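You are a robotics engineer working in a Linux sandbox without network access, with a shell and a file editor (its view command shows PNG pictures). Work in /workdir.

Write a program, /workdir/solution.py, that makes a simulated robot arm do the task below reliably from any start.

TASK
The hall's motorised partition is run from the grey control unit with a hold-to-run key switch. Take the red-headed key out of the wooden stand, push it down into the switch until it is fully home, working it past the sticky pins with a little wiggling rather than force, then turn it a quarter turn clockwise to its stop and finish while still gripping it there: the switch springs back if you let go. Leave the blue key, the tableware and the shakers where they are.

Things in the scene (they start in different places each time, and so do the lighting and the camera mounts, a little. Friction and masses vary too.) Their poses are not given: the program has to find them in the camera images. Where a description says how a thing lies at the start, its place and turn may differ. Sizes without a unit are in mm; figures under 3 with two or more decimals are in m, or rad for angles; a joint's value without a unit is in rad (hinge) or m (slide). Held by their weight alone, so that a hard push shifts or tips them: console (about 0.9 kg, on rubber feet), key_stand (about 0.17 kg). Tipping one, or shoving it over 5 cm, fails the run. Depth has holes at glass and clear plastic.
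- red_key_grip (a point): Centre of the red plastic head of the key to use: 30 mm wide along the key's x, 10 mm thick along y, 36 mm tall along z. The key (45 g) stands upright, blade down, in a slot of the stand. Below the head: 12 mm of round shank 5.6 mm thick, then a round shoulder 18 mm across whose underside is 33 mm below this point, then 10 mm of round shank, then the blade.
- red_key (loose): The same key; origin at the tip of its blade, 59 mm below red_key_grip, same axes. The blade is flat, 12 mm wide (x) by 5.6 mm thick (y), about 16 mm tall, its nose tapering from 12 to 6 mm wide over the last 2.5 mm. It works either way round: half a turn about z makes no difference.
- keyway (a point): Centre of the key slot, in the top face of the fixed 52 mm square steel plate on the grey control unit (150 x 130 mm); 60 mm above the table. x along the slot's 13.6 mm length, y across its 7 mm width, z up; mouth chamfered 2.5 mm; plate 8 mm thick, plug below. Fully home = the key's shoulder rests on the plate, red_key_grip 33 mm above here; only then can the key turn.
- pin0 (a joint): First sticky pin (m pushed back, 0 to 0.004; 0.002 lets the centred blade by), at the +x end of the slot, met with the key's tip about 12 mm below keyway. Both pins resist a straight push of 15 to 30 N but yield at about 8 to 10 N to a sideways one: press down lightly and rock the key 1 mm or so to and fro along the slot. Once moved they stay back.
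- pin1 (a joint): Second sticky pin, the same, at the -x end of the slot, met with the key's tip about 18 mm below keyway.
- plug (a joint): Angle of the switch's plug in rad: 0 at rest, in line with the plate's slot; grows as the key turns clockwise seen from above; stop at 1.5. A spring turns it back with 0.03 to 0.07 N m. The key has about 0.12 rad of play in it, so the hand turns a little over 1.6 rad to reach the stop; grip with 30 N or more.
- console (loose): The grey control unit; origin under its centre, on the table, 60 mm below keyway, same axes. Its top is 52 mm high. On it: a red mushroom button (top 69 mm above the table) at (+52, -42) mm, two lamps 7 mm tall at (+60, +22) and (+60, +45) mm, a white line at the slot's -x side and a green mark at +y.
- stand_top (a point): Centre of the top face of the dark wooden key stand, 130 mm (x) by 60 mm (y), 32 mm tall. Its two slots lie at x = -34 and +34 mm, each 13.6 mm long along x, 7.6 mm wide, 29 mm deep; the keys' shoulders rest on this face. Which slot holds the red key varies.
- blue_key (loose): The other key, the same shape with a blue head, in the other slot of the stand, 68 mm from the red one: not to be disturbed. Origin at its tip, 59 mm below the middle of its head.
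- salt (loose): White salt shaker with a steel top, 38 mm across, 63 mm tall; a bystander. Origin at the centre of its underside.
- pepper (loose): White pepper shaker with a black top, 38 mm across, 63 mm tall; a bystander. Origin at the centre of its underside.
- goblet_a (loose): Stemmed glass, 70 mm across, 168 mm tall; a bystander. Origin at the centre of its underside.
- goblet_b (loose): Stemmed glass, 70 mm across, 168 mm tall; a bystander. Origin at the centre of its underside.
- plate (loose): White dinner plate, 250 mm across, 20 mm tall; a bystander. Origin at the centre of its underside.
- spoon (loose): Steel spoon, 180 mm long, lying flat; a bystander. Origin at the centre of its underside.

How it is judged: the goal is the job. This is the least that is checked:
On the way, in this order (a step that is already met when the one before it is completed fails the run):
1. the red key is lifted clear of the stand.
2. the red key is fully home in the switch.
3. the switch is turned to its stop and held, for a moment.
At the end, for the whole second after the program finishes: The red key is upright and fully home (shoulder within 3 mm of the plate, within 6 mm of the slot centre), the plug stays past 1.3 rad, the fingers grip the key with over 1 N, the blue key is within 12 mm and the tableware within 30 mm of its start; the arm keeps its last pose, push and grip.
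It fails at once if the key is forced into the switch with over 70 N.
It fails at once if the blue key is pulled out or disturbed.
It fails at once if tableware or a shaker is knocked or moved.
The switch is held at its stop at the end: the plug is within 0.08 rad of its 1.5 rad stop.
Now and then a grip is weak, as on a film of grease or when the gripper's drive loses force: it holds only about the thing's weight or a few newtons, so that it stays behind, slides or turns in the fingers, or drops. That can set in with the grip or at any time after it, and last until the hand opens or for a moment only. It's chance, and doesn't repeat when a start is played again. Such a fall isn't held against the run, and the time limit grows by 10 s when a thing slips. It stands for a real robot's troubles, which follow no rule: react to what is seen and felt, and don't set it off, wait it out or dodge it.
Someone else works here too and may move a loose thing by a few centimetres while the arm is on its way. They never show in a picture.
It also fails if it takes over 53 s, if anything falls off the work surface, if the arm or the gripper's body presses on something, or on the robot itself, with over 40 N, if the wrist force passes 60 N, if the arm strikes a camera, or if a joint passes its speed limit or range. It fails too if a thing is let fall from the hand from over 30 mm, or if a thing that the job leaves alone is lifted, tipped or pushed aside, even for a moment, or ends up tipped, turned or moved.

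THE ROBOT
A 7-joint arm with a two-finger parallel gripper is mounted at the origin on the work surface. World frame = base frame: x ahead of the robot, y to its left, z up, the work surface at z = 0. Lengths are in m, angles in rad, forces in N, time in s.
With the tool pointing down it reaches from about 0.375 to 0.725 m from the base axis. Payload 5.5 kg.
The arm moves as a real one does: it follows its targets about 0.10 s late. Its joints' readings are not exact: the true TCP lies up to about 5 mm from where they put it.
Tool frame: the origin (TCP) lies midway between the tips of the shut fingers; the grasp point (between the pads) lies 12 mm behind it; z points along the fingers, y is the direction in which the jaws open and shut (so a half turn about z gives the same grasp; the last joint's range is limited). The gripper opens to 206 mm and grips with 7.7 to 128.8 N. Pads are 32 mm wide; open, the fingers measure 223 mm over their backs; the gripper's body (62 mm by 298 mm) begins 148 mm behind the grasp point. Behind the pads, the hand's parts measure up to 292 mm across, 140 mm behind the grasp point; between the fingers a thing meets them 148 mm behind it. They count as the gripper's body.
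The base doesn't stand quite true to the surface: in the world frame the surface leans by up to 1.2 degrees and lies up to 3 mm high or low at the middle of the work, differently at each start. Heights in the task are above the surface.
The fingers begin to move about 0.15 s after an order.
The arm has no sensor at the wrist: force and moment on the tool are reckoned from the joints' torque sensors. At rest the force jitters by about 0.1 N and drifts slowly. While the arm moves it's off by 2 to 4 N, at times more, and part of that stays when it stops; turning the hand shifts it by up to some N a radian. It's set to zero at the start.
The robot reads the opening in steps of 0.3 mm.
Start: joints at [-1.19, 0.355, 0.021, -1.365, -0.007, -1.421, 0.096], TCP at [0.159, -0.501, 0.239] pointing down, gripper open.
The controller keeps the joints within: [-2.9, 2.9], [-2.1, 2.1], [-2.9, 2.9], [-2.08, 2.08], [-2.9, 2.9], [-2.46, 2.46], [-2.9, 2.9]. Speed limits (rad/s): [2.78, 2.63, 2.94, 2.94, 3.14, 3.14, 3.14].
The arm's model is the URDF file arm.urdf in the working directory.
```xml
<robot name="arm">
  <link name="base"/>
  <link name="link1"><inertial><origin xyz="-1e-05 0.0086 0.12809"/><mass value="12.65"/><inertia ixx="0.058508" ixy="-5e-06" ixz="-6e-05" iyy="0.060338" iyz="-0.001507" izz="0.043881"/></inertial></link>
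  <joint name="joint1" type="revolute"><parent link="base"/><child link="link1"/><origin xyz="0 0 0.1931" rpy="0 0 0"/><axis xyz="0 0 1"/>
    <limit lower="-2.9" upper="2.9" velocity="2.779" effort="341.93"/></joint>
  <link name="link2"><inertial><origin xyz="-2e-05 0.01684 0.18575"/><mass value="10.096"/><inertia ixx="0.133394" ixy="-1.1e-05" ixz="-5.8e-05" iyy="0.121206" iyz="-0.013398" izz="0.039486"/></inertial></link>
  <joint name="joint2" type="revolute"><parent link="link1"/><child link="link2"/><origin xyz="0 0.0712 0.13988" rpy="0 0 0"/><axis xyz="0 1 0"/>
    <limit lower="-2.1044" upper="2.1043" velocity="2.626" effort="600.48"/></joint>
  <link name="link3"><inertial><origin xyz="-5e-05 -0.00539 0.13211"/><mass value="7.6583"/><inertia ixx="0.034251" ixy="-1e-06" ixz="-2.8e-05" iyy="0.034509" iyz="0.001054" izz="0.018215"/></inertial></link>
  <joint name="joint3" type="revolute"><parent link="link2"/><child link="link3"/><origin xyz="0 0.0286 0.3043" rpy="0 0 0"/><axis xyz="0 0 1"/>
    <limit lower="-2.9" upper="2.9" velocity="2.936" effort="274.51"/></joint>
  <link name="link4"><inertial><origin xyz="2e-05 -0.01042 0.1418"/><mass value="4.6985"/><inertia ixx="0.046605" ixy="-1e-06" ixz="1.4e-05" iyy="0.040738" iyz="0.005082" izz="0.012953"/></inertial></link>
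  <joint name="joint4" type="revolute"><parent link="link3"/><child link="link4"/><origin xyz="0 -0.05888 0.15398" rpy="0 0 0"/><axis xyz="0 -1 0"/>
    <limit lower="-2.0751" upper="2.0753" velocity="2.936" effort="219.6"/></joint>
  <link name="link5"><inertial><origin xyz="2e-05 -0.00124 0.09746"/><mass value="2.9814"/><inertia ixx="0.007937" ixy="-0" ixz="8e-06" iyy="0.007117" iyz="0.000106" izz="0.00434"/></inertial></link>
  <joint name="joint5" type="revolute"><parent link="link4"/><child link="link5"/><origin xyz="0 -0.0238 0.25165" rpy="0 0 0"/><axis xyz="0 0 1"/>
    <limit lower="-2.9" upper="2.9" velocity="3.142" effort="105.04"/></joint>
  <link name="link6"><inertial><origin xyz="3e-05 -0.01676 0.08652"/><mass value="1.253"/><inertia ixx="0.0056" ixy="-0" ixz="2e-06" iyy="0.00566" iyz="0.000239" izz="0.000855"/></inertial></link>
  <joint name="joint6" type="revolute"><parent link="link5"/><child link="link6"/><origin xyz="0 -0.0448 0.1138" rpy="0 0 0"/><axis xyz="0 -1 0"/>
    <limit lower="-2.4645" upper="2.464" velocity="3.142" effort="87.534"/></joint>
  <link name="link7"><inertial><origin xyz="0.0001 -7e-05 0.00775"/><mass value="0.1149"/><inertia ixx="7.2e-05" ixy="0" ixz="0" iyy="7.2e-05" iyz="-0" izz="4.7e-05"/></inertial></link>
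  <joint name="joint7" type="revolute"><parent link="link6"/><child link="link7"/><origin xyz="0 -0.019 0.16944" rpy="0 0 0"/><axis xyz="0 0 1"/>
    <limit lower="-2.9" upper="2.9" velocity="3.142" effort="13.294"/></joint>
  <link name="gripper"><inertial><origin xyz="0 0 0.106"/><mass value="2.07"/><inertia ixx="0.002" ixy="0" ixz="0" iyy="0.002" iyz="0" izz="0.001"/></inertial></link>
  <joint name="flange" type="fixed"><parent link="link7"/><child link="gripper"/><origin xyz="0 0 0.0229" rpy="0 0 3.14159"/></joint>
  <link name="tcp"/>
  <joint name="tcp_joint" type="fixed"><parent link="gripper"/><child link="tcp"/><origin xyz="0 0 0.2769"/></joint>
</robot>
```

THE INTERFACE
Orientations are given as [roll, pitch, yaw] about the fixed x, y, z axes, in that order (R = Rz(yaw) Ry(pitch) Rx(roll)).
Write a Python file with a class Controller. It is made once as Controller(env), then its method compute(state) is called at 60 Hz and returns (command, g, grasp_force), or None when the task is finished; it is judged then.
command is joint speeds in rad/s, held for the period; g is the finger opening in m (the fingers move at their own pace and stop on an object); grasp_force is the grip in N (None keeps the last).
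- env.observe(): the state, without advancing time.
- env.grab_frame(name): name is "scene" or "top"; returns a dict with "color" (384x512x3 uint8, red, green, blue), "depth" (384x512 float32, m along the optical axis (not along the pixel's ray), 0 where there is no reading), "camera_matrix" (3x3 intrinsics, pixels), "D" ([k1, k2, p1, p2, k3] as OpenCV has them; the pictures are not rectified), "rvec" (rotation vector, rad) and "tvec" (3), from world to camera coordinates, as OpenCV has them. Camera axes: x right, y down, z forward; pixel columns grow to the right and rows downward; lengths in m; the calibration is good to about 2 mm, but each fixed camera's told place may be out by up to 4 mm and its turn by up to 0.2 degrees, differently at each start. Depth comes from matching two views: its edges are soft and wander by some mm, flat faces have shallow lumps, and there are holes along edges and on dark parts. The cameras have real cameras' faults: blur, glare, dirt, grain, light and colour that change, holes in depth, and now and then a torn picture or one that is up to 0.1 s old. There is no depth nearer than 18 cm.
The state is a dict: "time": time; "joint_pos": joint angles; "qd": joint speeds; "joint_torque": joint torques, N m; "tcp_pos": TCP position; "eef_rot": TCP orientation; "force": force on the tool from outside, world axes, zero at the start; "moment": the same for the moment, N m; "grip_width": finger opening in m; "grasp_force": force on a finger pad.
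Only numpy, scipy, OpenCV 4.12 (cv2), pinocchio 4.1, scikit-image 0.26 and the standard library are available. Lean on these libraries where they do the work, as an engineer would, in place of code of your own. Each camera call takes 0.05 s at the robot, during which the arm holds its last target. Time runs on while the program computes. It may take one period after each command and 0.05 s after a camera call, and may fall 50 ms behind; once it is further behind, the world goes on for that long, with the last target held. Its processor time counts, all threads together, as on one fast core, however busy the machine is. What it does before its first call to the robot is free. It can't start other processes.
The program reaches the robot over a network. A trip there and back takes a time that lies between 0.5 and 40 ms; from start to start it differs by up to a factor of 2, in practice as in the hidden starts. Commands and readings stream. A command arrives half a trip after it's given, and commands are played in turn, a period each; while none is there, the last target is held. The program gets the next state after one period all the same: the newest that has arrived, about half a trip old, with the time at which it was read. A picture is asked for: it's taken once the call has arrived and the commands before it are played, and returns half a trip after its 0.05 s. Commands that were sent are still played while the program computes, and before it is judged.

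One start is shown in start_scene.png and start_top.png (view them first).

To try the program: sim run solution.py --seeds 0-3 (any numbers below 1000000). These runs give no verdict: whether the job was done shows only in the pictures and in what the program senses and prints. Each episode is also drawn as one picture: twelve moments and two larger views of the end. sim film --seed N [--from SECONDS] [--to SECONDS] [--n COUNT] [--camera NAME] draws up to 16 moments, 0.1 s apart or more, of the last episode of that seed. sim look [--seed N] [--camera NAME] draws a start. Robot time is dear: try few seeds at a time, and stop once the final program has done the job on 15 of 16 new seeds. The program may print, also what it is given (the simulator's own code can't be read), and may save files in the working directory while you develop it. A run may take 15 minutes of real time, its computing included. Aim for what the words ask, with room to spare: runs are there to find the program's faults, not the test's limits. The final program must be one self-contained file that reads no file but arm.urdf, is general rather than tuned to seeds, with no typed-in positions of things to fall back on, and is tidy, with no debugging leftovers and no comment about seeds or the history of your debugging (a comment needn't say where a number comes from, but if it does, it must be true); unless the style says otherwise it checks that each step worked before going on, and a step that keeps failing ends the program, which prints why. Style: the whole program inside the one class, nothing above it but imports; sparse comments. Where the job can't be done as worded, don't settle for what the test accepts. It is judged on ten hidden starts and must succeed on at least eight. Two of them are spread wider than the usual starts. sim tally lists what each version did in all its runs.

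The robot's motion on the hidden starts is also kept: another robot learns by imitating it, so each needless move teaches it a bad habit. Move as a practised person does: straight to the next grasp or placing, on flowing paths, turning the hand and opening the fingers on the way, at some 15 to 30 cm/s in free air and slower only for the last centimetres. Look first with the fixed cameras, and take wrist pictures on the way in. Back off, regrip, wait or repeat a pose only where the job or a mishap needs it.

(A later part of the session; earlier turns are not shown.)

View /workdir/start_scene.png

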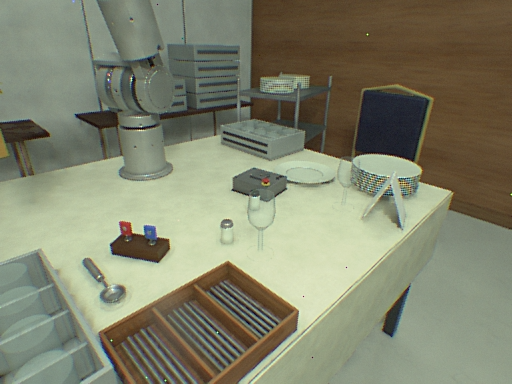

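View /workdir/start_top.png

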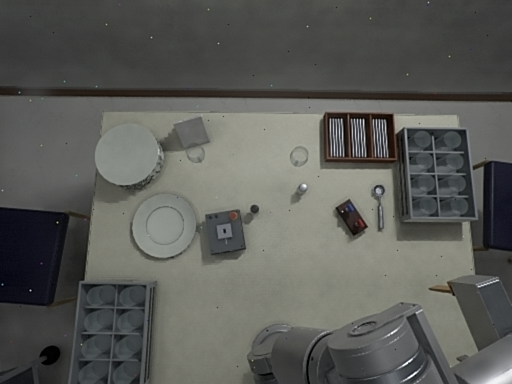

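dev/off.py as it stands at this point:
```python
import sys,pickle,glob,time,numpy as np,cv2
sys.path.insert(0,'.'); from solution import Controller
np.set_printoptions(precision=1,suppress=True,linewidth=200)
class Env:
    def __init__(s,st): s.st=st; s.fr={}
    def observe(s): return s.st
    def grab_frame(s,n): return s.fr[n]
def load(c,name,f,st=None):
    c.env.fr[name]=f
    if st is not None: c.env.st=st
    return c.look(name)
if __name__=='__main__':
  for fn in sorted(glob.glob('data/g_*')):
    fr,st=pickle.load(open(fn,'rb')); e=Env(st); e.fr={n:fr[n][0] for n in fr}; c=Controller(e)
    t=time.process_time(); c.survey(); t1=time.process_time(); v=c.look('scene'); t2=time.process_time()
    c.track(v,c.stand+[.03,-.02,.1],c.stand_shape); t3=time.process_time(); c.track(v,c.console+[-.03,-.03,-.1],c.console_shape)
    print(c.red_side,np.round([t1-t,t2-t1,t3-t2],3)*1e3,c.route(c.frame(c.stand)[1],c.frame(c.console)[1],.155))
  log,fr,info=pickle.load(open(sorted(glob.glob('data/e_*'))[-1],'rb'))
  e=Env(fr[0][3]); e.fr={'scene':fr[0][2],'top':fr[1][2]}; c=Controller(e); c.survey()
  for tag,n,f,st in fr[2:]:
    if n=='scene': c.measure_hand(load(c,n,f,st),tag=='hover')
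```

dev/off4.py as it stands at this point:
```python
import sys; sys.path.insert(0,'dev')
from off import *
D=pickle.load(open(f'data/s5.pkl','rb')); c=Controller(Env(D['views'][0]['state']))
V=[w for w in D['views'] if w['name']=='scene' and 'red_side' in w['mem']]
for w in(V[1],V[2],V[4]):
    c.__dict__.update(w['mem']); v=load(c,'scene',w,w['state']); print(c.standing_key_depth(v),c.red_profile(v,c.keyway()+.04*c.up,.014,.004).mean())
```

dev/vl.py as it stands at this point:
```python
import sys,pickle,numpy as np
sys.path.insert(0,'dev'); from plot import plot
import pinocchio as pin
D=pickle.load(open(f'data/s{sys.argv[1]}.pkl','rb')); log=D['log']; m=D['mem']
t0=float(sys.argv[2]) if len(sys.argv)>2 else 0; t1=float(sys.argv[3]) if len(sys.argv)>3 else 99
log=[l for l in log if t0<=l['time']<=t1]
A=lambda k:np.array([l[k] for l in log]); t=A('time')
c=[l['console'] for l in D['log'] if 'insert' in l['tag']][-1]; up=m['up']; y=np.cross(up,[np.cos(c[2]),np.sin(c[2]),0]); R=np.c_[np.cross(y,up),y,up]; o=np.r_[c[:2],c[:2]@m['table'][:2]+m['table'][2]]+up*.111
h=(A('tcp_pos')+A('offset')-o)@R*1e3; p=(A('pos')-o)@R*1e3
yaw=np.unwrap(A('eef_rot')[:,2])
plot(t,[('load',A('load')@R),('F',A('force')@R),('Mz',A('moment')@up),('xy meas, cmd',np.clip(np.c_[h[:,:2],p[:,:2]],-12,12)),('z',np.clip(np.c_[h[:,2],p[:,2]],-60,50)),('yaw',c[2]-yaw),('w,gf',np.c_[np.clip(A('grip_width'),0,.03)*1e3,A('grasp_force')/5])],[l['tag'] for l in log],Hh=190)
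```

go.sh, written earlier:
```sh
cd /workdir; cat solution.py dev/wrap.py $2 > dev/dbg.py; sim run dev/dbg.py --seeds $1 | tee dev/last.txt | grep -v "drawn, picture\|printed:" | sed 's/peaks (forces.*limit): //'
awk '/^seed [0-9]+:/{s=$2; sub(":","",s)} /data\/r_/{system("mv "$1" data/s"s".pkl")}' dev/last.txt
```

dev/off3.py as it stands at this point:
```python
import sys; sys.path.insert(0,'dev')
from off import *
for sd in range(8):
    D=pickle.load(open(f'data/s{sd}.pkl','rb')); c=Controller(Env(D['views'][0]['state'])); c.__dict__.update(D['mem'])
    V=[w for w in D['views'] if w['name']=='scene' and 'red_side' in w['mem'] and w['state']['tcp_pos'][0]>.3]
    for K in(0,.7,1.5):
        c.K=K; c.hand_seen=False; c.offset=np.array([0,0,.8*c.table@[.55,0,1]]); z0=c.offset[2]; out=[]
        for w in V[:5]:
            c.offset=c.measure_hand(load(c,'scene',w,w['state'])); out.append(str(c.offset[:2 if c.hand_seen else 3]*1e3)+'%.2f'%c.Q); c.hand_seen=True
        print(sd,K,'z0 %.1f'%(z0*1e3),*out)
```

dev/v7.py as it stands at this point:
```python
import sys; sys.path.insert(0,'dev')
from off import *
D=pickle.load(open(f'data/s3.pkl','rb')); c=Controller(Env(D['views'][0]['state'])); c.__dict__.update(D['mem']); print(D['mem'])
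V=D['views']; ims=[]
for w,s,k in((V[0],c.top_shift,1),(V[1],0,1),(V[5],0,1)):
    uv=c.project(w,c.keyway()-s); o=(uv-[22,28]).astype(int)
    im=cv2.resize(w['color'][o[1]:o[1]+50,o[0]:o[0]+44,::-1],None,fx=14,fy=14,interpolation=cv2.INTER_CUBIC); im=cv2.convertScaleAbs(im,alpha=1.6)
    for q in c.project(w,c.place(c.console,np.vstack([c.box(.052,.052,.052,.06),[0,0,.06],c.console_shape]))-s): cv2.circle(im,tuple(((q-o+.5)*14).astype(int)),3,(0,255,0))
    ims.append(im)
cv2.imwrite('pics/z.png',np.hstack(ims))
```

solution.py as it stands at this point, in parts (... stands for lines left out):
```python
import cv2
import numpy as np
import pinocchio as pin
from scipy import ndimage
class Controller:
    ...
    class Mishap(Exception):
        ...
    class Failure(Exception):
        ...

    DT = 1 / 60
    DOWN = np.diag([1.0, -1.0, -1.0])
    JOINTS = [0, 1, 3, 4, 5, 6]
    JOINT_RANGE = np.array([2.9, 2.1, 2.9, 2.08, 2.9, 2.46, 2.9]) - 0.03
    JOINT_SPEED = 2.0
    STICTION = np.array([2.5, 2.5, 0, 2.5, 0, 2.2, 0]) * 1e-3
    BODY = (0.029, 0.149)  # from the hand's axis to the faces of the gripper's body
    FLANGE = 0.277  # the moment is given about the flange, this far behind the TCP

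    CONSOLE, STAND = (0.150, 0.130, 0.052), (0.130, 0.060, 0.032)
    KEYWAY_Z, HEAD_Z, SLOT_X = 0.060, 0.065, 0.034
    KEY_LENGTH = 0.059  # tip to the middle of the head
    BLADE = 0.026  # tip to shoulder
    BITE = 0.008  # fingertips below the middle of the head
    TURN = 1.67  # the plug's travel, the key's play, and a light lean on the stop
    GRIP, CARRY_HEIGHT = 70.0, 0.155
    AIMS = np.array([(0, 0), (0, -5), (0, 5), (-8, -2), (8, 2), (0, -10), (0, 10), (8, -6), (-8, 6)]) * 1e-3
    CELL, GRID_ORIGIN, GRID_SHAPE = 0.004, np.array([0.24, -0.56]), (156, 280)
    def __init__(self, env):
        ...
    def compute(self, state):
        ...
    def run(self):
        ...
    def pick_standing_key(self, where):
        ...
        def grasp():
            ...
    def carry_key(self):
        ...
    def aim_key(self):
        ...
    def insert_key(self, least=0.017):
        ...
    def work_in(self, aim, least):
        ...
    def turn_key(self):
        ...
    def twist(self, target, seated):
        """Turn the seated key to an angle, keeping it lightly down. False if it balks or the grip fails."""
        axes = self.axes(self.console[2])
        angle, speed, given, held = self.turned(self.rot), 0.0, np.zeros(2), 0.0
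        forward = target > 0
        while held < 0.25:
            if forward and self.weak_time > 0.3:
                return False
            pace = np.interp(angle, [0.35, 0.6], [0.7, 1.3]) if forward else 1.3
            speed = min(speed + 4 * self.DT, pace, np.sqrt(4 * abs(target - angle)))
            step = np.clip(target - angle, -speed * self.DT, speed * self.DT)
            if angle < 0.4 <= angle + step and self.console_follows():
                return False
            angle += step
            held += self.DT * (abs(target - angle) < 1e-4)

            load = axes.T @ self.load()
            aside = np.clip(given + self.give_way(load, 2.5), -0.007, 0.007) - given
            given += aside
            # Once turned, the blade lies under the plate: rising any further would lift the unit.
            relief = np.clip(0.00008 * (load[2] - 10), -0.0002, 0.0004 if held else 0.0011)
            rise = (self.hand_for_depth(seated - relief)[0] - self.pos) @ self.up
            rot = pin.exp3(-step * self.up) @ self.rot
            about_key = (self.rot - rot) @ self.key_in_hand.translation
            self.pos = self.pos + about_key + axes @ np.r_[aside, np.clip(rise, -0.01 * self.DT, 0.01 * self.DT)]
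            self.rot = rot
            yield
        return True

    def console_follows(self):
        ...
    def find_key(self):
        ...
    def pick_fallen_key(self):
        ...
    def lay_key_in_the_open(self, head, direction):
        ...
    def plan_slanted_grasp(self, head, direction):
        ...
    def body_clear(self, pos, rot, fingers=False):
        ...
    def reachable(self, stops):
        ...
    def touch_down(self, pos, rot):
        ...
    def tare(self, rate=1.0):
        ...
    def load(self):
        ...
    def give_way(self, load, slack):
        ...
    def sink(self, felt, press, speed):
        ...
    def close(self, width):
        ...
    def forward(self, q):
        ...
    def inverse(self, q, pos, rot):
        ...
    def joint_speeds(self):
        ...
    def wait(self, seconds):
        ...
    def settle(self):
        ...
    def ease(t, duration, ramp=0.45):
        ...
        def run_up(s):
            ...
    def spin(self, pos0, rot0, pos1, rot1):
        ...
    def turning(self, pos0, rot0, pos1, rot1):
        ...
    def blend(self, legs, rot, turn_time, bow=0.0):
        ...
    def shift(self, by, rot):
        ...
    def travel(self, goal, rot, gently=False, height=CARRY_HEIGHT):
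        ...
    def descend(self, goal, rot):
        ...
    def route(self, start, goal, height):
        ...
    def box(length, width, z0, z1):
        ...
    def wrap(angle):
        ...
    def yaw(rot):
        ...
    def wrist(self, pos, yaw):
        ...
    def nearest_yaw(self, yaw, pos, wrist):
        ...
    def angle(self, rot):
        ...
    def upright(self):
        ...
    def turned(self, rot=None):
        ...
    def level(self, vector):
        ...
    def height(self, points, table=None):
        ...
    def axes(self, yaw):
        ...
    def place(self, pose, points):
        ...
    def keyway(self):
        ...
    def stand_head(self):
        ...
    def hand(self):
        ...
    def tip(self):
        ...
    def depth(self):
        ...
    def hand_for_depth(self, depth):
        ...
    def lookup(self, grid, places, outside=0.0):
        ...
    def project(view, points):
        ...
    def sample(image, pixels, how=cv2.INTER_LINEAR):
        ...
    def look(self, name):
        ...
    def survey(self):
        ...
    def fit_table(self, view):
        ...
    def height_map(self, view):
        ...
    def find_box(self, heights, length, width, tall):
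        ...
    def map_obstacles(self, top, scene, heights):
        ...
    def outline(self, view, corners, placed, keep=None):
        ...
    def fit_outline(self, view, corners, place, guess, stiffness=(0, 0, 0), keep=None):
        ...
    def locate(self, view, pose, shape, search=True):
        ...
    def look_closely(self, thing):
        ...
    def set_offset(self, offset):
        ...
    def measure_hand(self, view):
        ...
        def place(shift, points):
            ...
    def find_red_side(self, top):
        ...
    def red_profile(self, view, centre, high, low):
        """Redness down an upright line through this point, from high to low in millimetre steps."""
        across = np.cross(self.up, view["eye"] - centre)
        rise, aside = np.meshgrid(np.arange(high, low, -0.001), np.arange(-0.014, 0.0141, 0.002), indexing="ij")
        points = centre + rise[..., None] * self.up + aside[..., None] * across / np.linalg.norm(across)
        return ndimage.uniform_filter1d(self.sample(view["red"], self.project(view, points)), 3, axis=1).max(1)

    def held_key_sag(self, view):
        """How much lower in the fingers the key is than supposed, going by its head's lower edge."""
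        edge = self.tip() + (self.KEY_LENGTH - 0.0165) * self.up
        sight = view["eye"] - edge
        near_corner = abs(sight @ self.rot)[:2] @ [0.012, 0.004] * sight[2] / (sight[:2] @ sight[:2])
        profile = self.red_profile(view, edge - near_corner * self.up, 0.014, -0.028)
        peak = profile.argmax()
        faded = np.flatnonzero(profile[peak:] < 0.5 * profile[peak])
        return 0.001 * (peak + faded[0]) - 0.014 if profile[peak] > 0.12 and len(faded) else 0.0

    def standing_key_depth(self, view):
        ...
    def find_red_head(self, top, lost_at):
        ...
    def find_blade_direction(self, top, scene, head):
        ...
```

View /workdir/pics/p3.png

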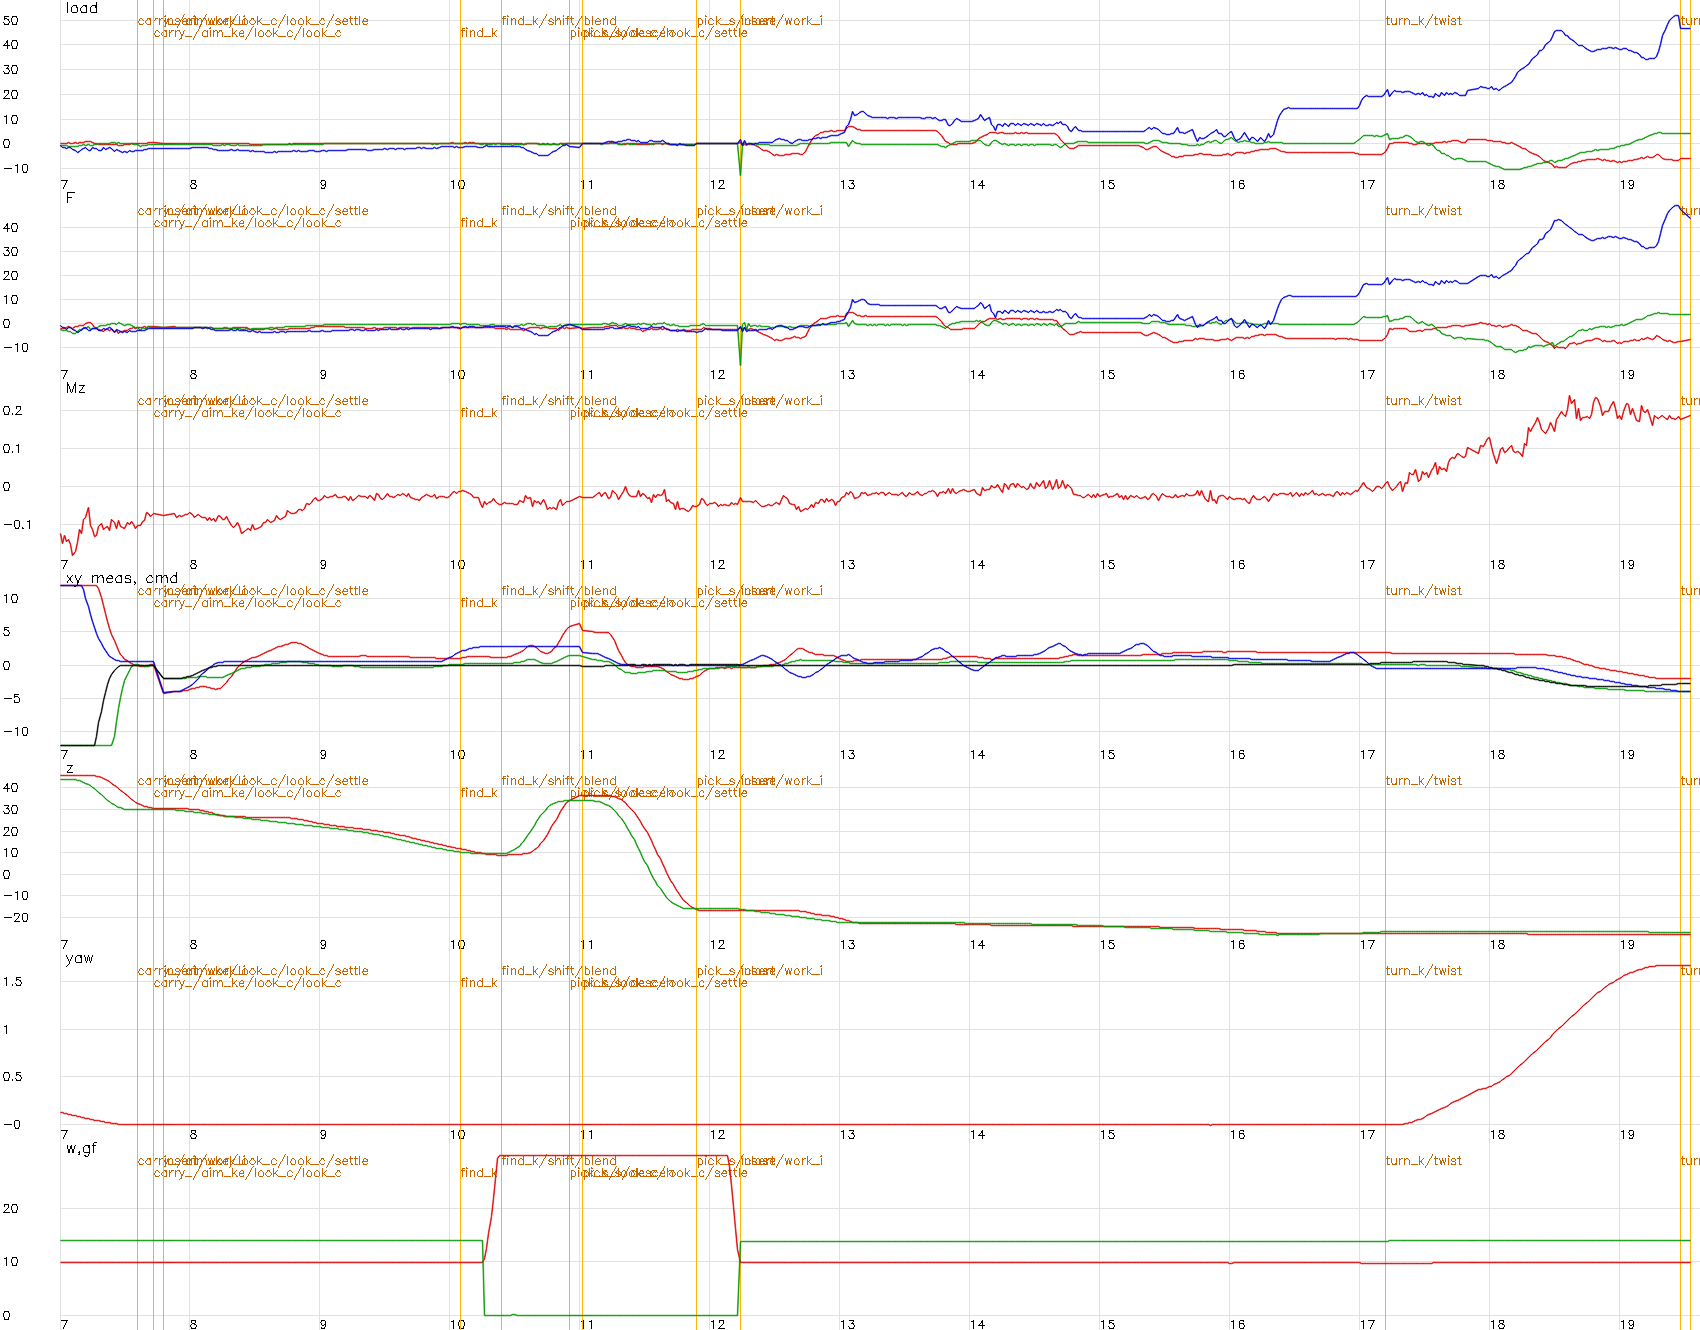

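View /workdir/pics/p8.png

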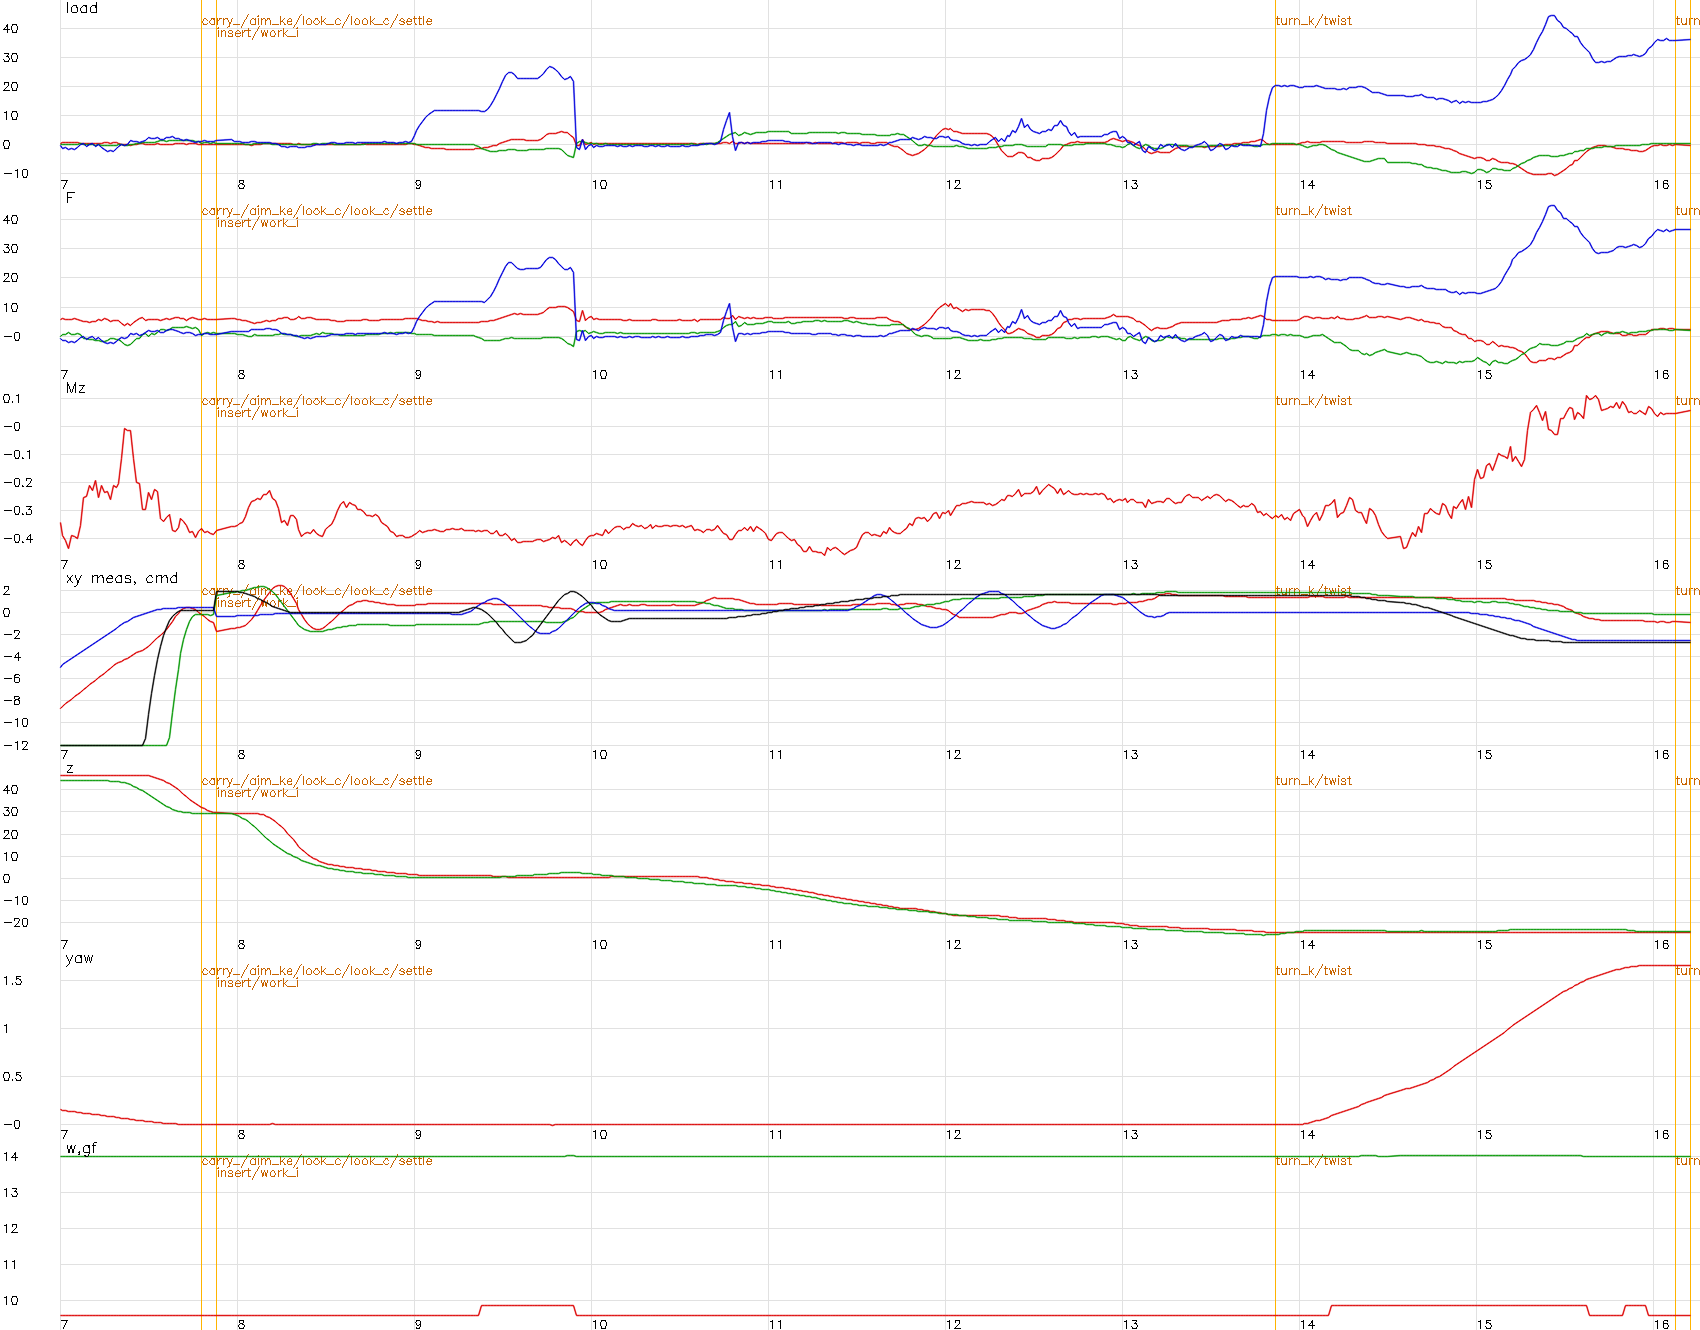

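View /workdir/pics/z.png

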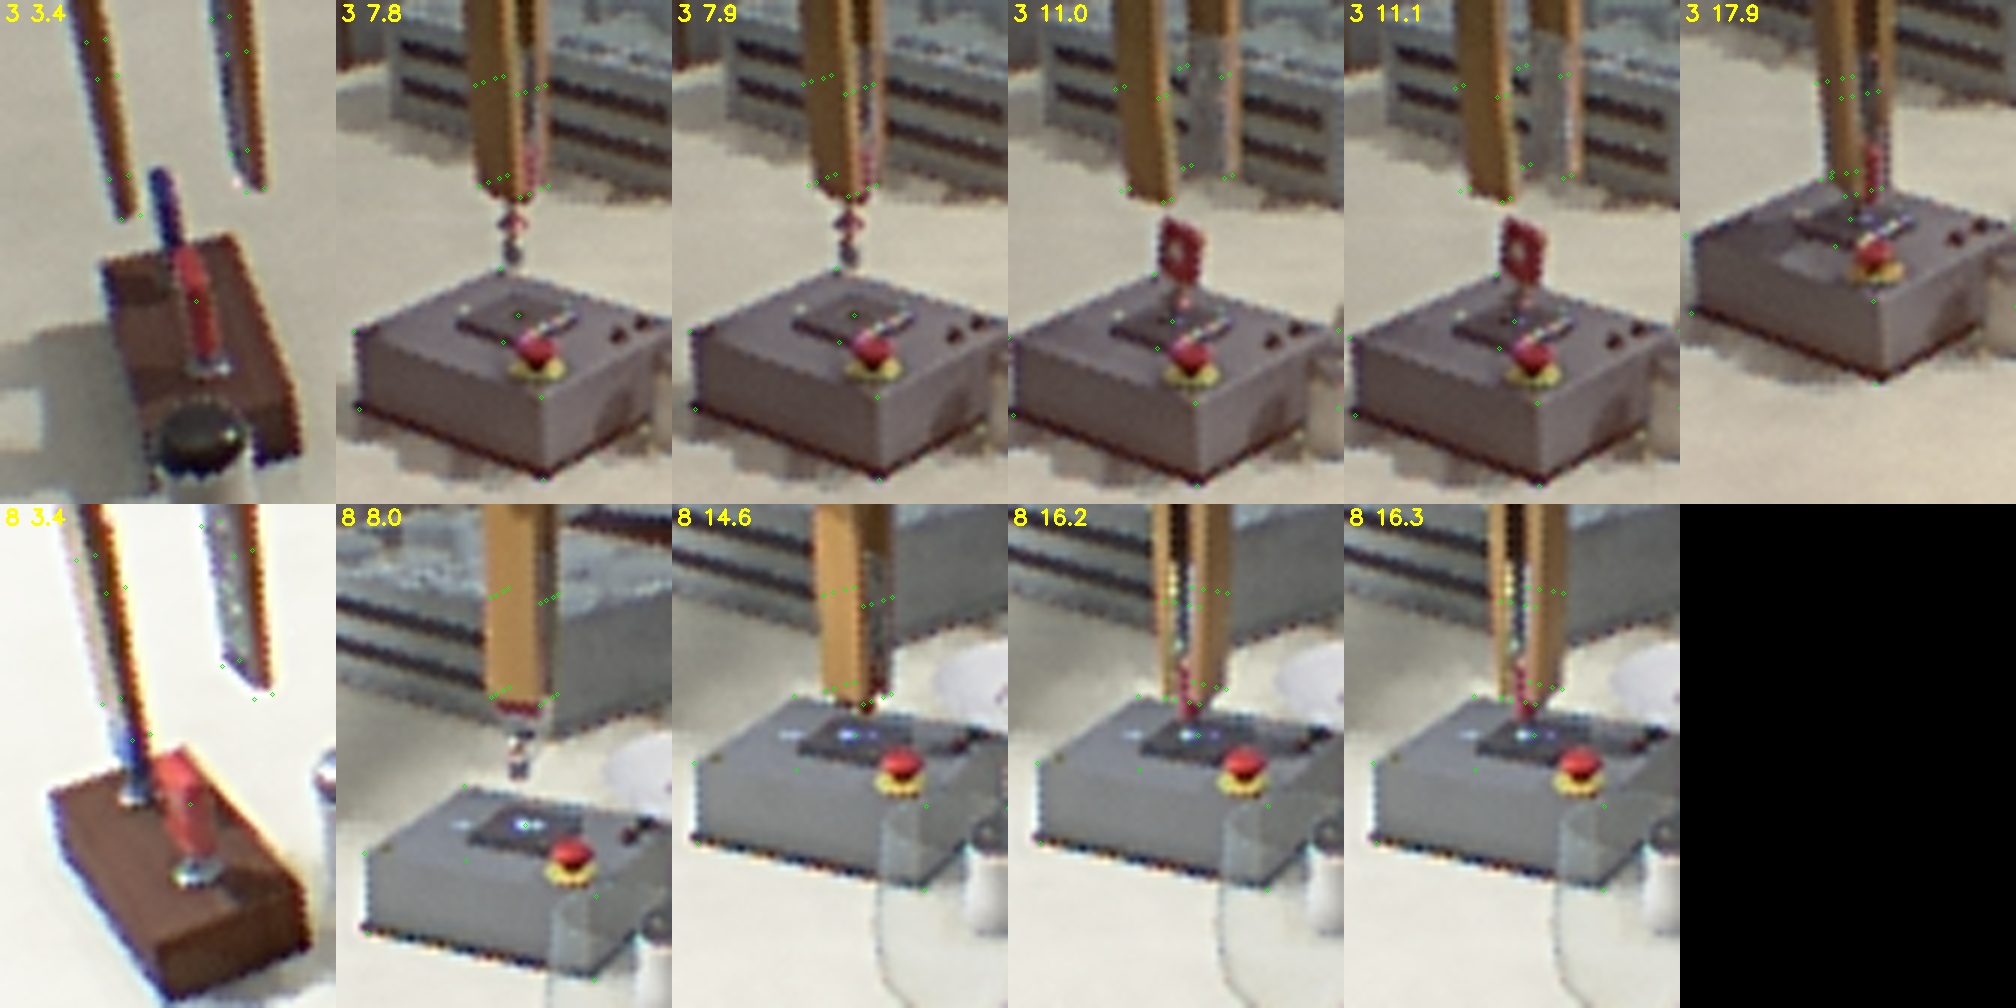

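```bash
cd /workdir; cat > dev/v9.py <<'E'
import sys; sys.path.insert(0,'dev')
from off import *
import pinocchio as pin
G=[]
for fn in sorted(glob.glob('data/g_*')):
    fr,st=pickle.load(open(fn,'rb')); e=Env(st); e.fr={n:fr[n][0] for n in fr}; c=Controller(e); top,sc=c.survey()
    G.append(np.r_[(c.console-c.fit_outline(top,c.console_shape,c.place,c.console-c.top_shift)[0])[:2],(c.stand-c.fit_outline(top,c.stand_shape,c.place,c.stand-c.top_shift)[0])[:2]]*1e3)
G=np.array(G); print(G.mean(0),G.std(0),(G[:,:2]-G[:,2:]).std(0))
ims=[]
for sd in range(9):
    D=pickle.load(open(f'data/s{sd}.pkl','rb')); c=Controller(Env(D['views'][0]['state'])); c.__dict__.update(D['mem'])
    V=[w for w in D['views'] if w['name']=='scene' and 'red_side' in w['mem'] and .008<w['state']['grip_width']<.012]
    col=[]
    for w in(V[0],V[-1]):
        c.hand_seen=False; c.offset=np.array([2e-3,2e-3,.8*c.table@[.55,0,1]]); v=load(c,'scene',w,w['state']); c.offset=c.measure_hand(v); st=w['state']; R=pin.rpy.rpyToMatrix(st['eef_rot'])
        p=c.hand(); s=np.cross(c.up,v['eye']-p); s/=np.linalg.norm(s); z,u=np.mgrid[.03:-.06:-.00025,-.025:.025:.00025]
        im=c.sample(w['color'],c.project(v,p+u[...,None]*s+z[...,None]*c.up),cv2.INTER_CUBIC)[...,::-1].copy(); im[::4,100]=(0,255,0); im[::8,[84,116]]=(255,255,0)
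        cv2.putText(im,'%d %.2f'%(sd,s@R[:,0]),(5,20),0,.6,(0,255,255),2); col.append(im)
    ims.append(np.vstack(col))
cv2.imwrite('pics/z.png',np.hstack(ims))
E
python dev/v9.py
```

View /workdir/pics/z.png

```text
[ 2.6 -0.5  0.9 -0.3] [4.1 3.7 4.4 3.4] [1.7 1.2]
```

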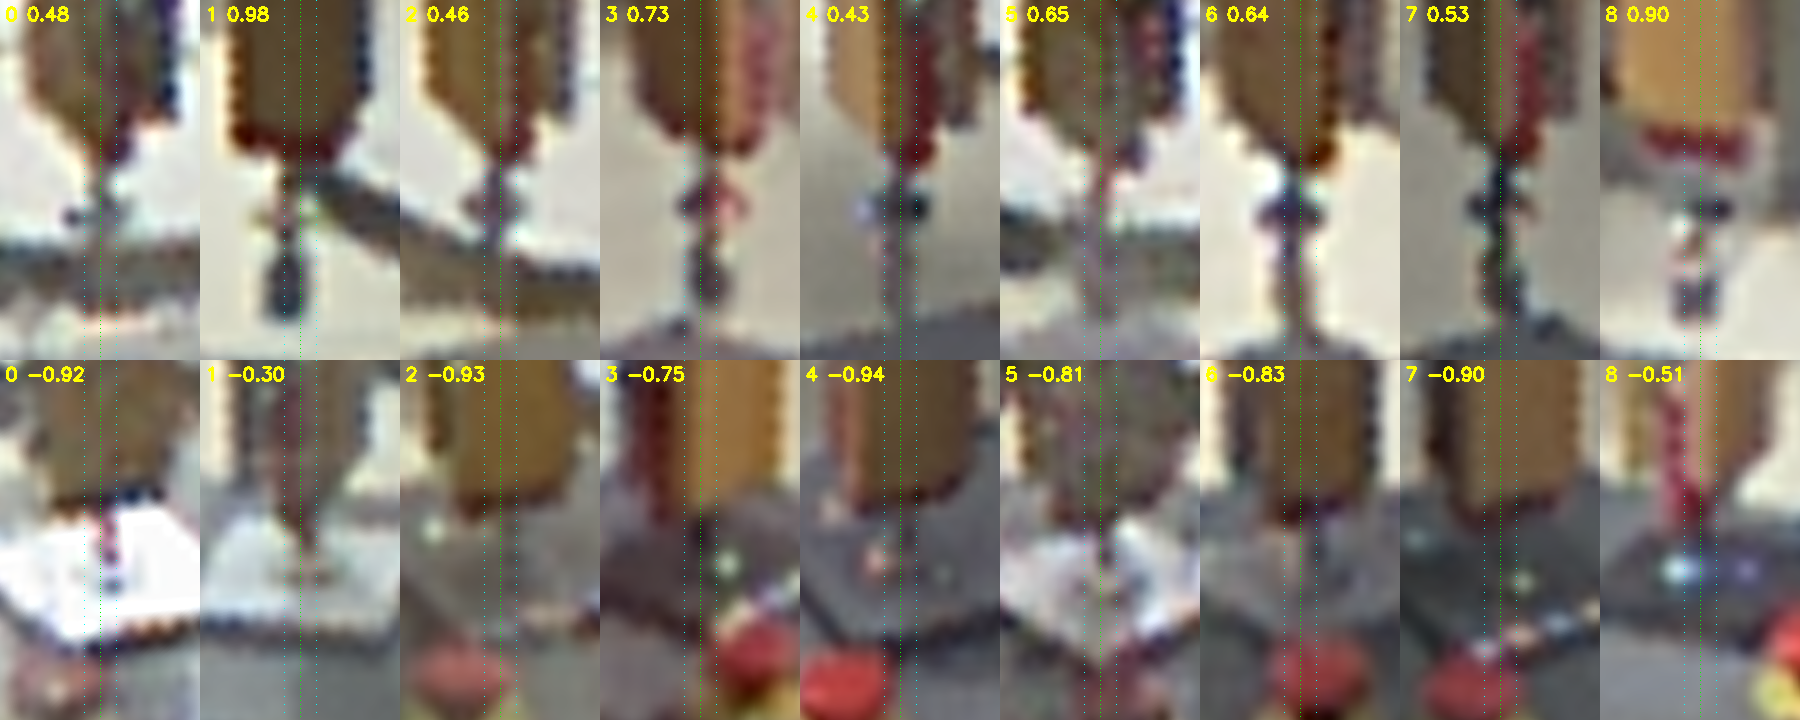

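```bash
cd /workdir; python - <<'E'
exec(open('dev/ed.py').read())
rep("BODY = (0.029,","BODY = (0.028,")
rep('''0.014, -0.028)
        peak = profile.argmax()
        faded = np.flatnonzero(profile[peak:] < 0.5 * profile[peak])
        return 0.001 * (peak + faded[0]) - 0.014 if profile[peak] > 0.12 and len(faded) else 0.0''','''0.004, -0.028)
        peak = profile[:8].argmax()
        faded = np.flatnonzero(profile[peak:] < 0.55 * profile[peak])
        return 0.001 * (peak + faded[0]) - 0.004 if profile[peak] > 0.1 and len(faded) else 0.0''')
rep("self.project(view, points)), 3, axis=1)","self.project(view, points)), 5, axis=1)")
rep('''            pace = np.interp(angle, [0.35, 0.6], [0.7, 1.3]) if forward else 1.3
            speed = min(speed + 4 * self.DT, pace, np.sqrt''','''            load = axes.T @ self.load()
            freedom = np.interp(load[2], [24, 36], [1, 0.2])
            speed = min(speed + 3 * self.DT, freedom * (0.8 if forward and angle < 0.4 else 1.1), np.sqrt''')
rep('''            load = axes.T @ self.load()
            aside = np.clip(given + self.give_way(load, 2.5),''','''            aside = np.clip(given + freedom * self.give_way(load, 2.5),''')
rep("relief = np.clip(0.00008 * (load[2] - 10), -0.0002, 0.0004 if held else 0.0011)","relief = np.clip(0.00011 * (load[2] - 10), -0.0002, 0.003)")
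rep("np.clip(rise, -0.01 * self.DT, 0.01 * self.DT)","np.clip(rise, -0.02 * self.DT, 0.015 * self.DT)")
rep("        forward = target > 0\n        while held < 0.25:","        forward, self.touching = target > 0, False\n        while held < 0.2 or (relief > 0.0008 and held < 1.5):")
rep("angle, speed, given, held = self.turned(self.rot), 0.0, np.zeros(2), 0.0","angle, speed, given, relief, held = self.turned(self.rot), 0.0, np.zeros(2), 0.0, 0.0")
save()
E
cat > dev/off4.py <<'E'
import sys; sys.path.insert(0,'dev')
from off import *
import pinocchio as pin
for sd in sys.argv[1:]:
    D=pickle.load(open(f'data/s{sd}.pkl','rb')); c=Controller(Env(D['views'][0]['state'])); c.__dict__.update(D['mem'])
    V=[w for w in D['views'] if w['name']=='scene' and 'red_side' in w['mem'] and .008<w['state']['grip_width']<.012]
    w=V[0]; c.hand_seen=False; c.offset=np.array([2e-3,2e-3,.8*c.table@[.55,0,1]]); v=load(c,'scene',w,w['state']); c.offset=c.measure_hand(v)
    c.rot=pin.rpy.rpyToMatrix(w['state']['eef_rot']); c.key_in_hand=pin.SE3(c.DOWN,np.array([0,0,.051]))
    print(sd,c.held_key_sag(v),c.red_profile(v,c.tip()+.0425*c.up,.008,-.03)[::2]*100)
E
python dev/off4.py 0 1 2 3 4 5 6 7 8; bash dev/go.sh 1,3,6,8 ; python dev/sum.py 1 3 6 8; python dev/vl.py 1 12
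```

View /workdir/pics/p.png

```text
0 0.0 [10.3  9.4  9.4  9.7  6.7  4.2  1.3 -0.6 -1.4 -1.  -0.5 -0.8 -1.1 -1.5 -0.6  0.3  1.   1.6  2. ]
1 0.0 [12.  16.7 18.1 18.6 15.9  9.   3.8  0.9 -0.2  0.5  1.3  0.8  0.9 -0.2 -1.4 -2.5 -2.4 -1.6 -1.2]
2 0.0 [10.4 12.4 13.4 12.9 10.   5.9  2.7  1.   1.4  2.3  3.5  2.1  0.4 -1.2 -0.6 -0.   0.6  2.4  3. ]
3 0.014000000000000002 [13.  13.3 10.7  8.9  5.4  4.   5.5  8.5 12.6 13.6 13.5 10.9  7.9  5.2  2.9  2.1  1.8  2.1  2.3]
4 -0.001 [18.4 18.6 20.2 23.  19.1 13.9  7.1  2.8 -0.4 -1.3 -1.1 -1.  -0.1  0.9  2.3  3.   3.3  3.1  2.7]
5 0.0 [1.8 2.2 4.8 6.7 8.1 8.  7.2 6.2 5.4 4.8 3.4 2.6 1.8 1.4 1.  1.2 1.7 2.3 2.5]
6 0.0 [ 5.3  6.3  7.2  8.8  7.6  5.1  0.7 -1.4 -1.8 -1.9 -1.2  0.   2.5  3.   3.   2.1  2.   2.6  3. ]
7 0.0 [17.2 17.5 19.2 16.5 12.   4.3  0.  -1.9 -1.7 -0.4  2.1  2.4  2.   0.9 -0.5 -1.6 -1.7 -1.6 -0.7]
8 0.0 [ 7.9 15.4 19.  20.  16.9 11.   6.8  2.7  1.2  0.1  0.3  0.4  0.9  1.5  1.5  2.   2.6  3.   3.1]
seed 1: ran (17.31 s, 0.22 s of it while the program computed)
  {'wrist_N': 49.22, 'joint_speed': 0.35}
    stand [-0.2  0.1 -0.3]  [[5.4, 0.5, -2.2]]
    console [-0.1  0.1  0.1]  [[2.0, 1.2, -2.2], [2.1, 1.1, -2.2]]
    sag 0.0
    Done: the key is home and held at the stop.
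    data/r_1799222296472293496.pkl
seed 3: ran (28.5 s, 0.26 s of it while the program computed)
  {'wrist_N': 26.06, 'joint_speed': 0.35}
    stand [0.1 0.  0.1]  [[2.1, 3.3, 0.3]]
    5.5 s: the key has left the fingers; gripping afresh.
    stand [-0.2  0.  -0.1]  [[2.7, 3.1, 0.3]]
    8.7 s: the key has left the fingers; gripping afresh.
    stand [ 0.1 -0.  -0. ]  [[2.8, 3.1, 0.3]]
    console [0.  0.1 0.1]  [[-1.5, 0.3, 0.3], [-1.7, 0.3, 0.3]]
    sag -1.0
    Done: the key is home and held at the stop.
    data/r_1799222322986834511.pkl
seed 6: ran (20.95 s, 0.24 s of it while the program computed)
  {'wrist_N': 23.67, 'joint_speed': 0.35}
    stand [ 0.3 -0.2  0.3]  [[4.3, 2.2, 1.6]]
    console [-0.8  0.2  0.1]  [[1.6, 2.1, 1.6]]
    sag -1.0
    Done: the key is home and held at the stop.
    data/r_1799222304543181079.pkl
seed 8: ran (22.07 s, 0.25 s of it while the program computed)
  {'wrist_N': 36.59, 'joint_speed': 0.35}
    stand [ 0.6 -0.2  0.1]  [[8.5, 1.7, -3.0]]
    console [-0.4 -0.3  0.4]  [[5.2, -6.0, -3.0], [6.0, 0.3, -3.0], [6.1, -5.2, -3.0], [6.0, -5.1, -3.0]]
    sag 0.0
    11.3 s: the key missed the slot.
    console [ 0.   0.  -0.1]  [[6.9, -2.1, -3.0], [7.3, -7.2, -3.0], [6.9, -2.7, -3.0], [6.9, -4.6, -3.0]]
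    sag 0.0
    Done: the key is home and held at the stop.
    data/r_1799222301988915912.pkl
4 run
1 lift dev [1.5 0.9] in xy [  2.3  -1.  -27.1] kih [ 0.1  0.  50.9] end [ -1.2  -3.1 -27.2] Fmax [ 8.9  4.2 19.9] T ins 6.2 tot 15.8 moved con [ 1.   0.4 -0.2] stand [-0.  -0.   0.5] turn 1.665 Fturn [ 6.8  6.1 52.9] [-0.2 -3.5 35.7] gf min 70
3 lift dev [0.9 0.1] in xy [  0.3  -2.1 -25.1] kih [-0.1  0.  50.8] end [  1.2  -1.2 -25.1] Fmax [ 7.2  5.9 25.3] T ins 10.2 tot 27.0 moved con [3.7 2.  0.1] stand [ 0.6 -0.4  0. ] turn 1.678 Fturn [ 4.4  9.2 28.9] [ 2.   0.6 10.3] gf min 0
6 lift dev [1.3 0.2] in xy [  2.6  -0.7 -32.2] kih [-0.1  0.  50.6] end [  2.3  -0.6 -32.3] Fmax [ 8.5  5.2 18.5] T ins 8.6 tot 19.4 moved con [ 3.1  1.1 -0.4] stand [-0.4  0.3 -0.1] turn 1.663 Fturn [ 4.7  3.  22.5] [-1.6  1.3 21.5] gf min 14
8 lift dev [1.4 0.7] in xy [  0.1  -5.2 -24.3] kih [ 0.   0.  50.5] end [ -0.8  -6.5 -24.5] Fmax [ 7.   5.2 39.8] T ins 8.6 tot 20.6 moved con [ 2.8  1.1 -0. ] stand [ 0.7 -0.1  0.1] turn 1.671 Fturn [ 5.8  5.3 34.9] [-3.   0.7 25.6] gf min 70
```

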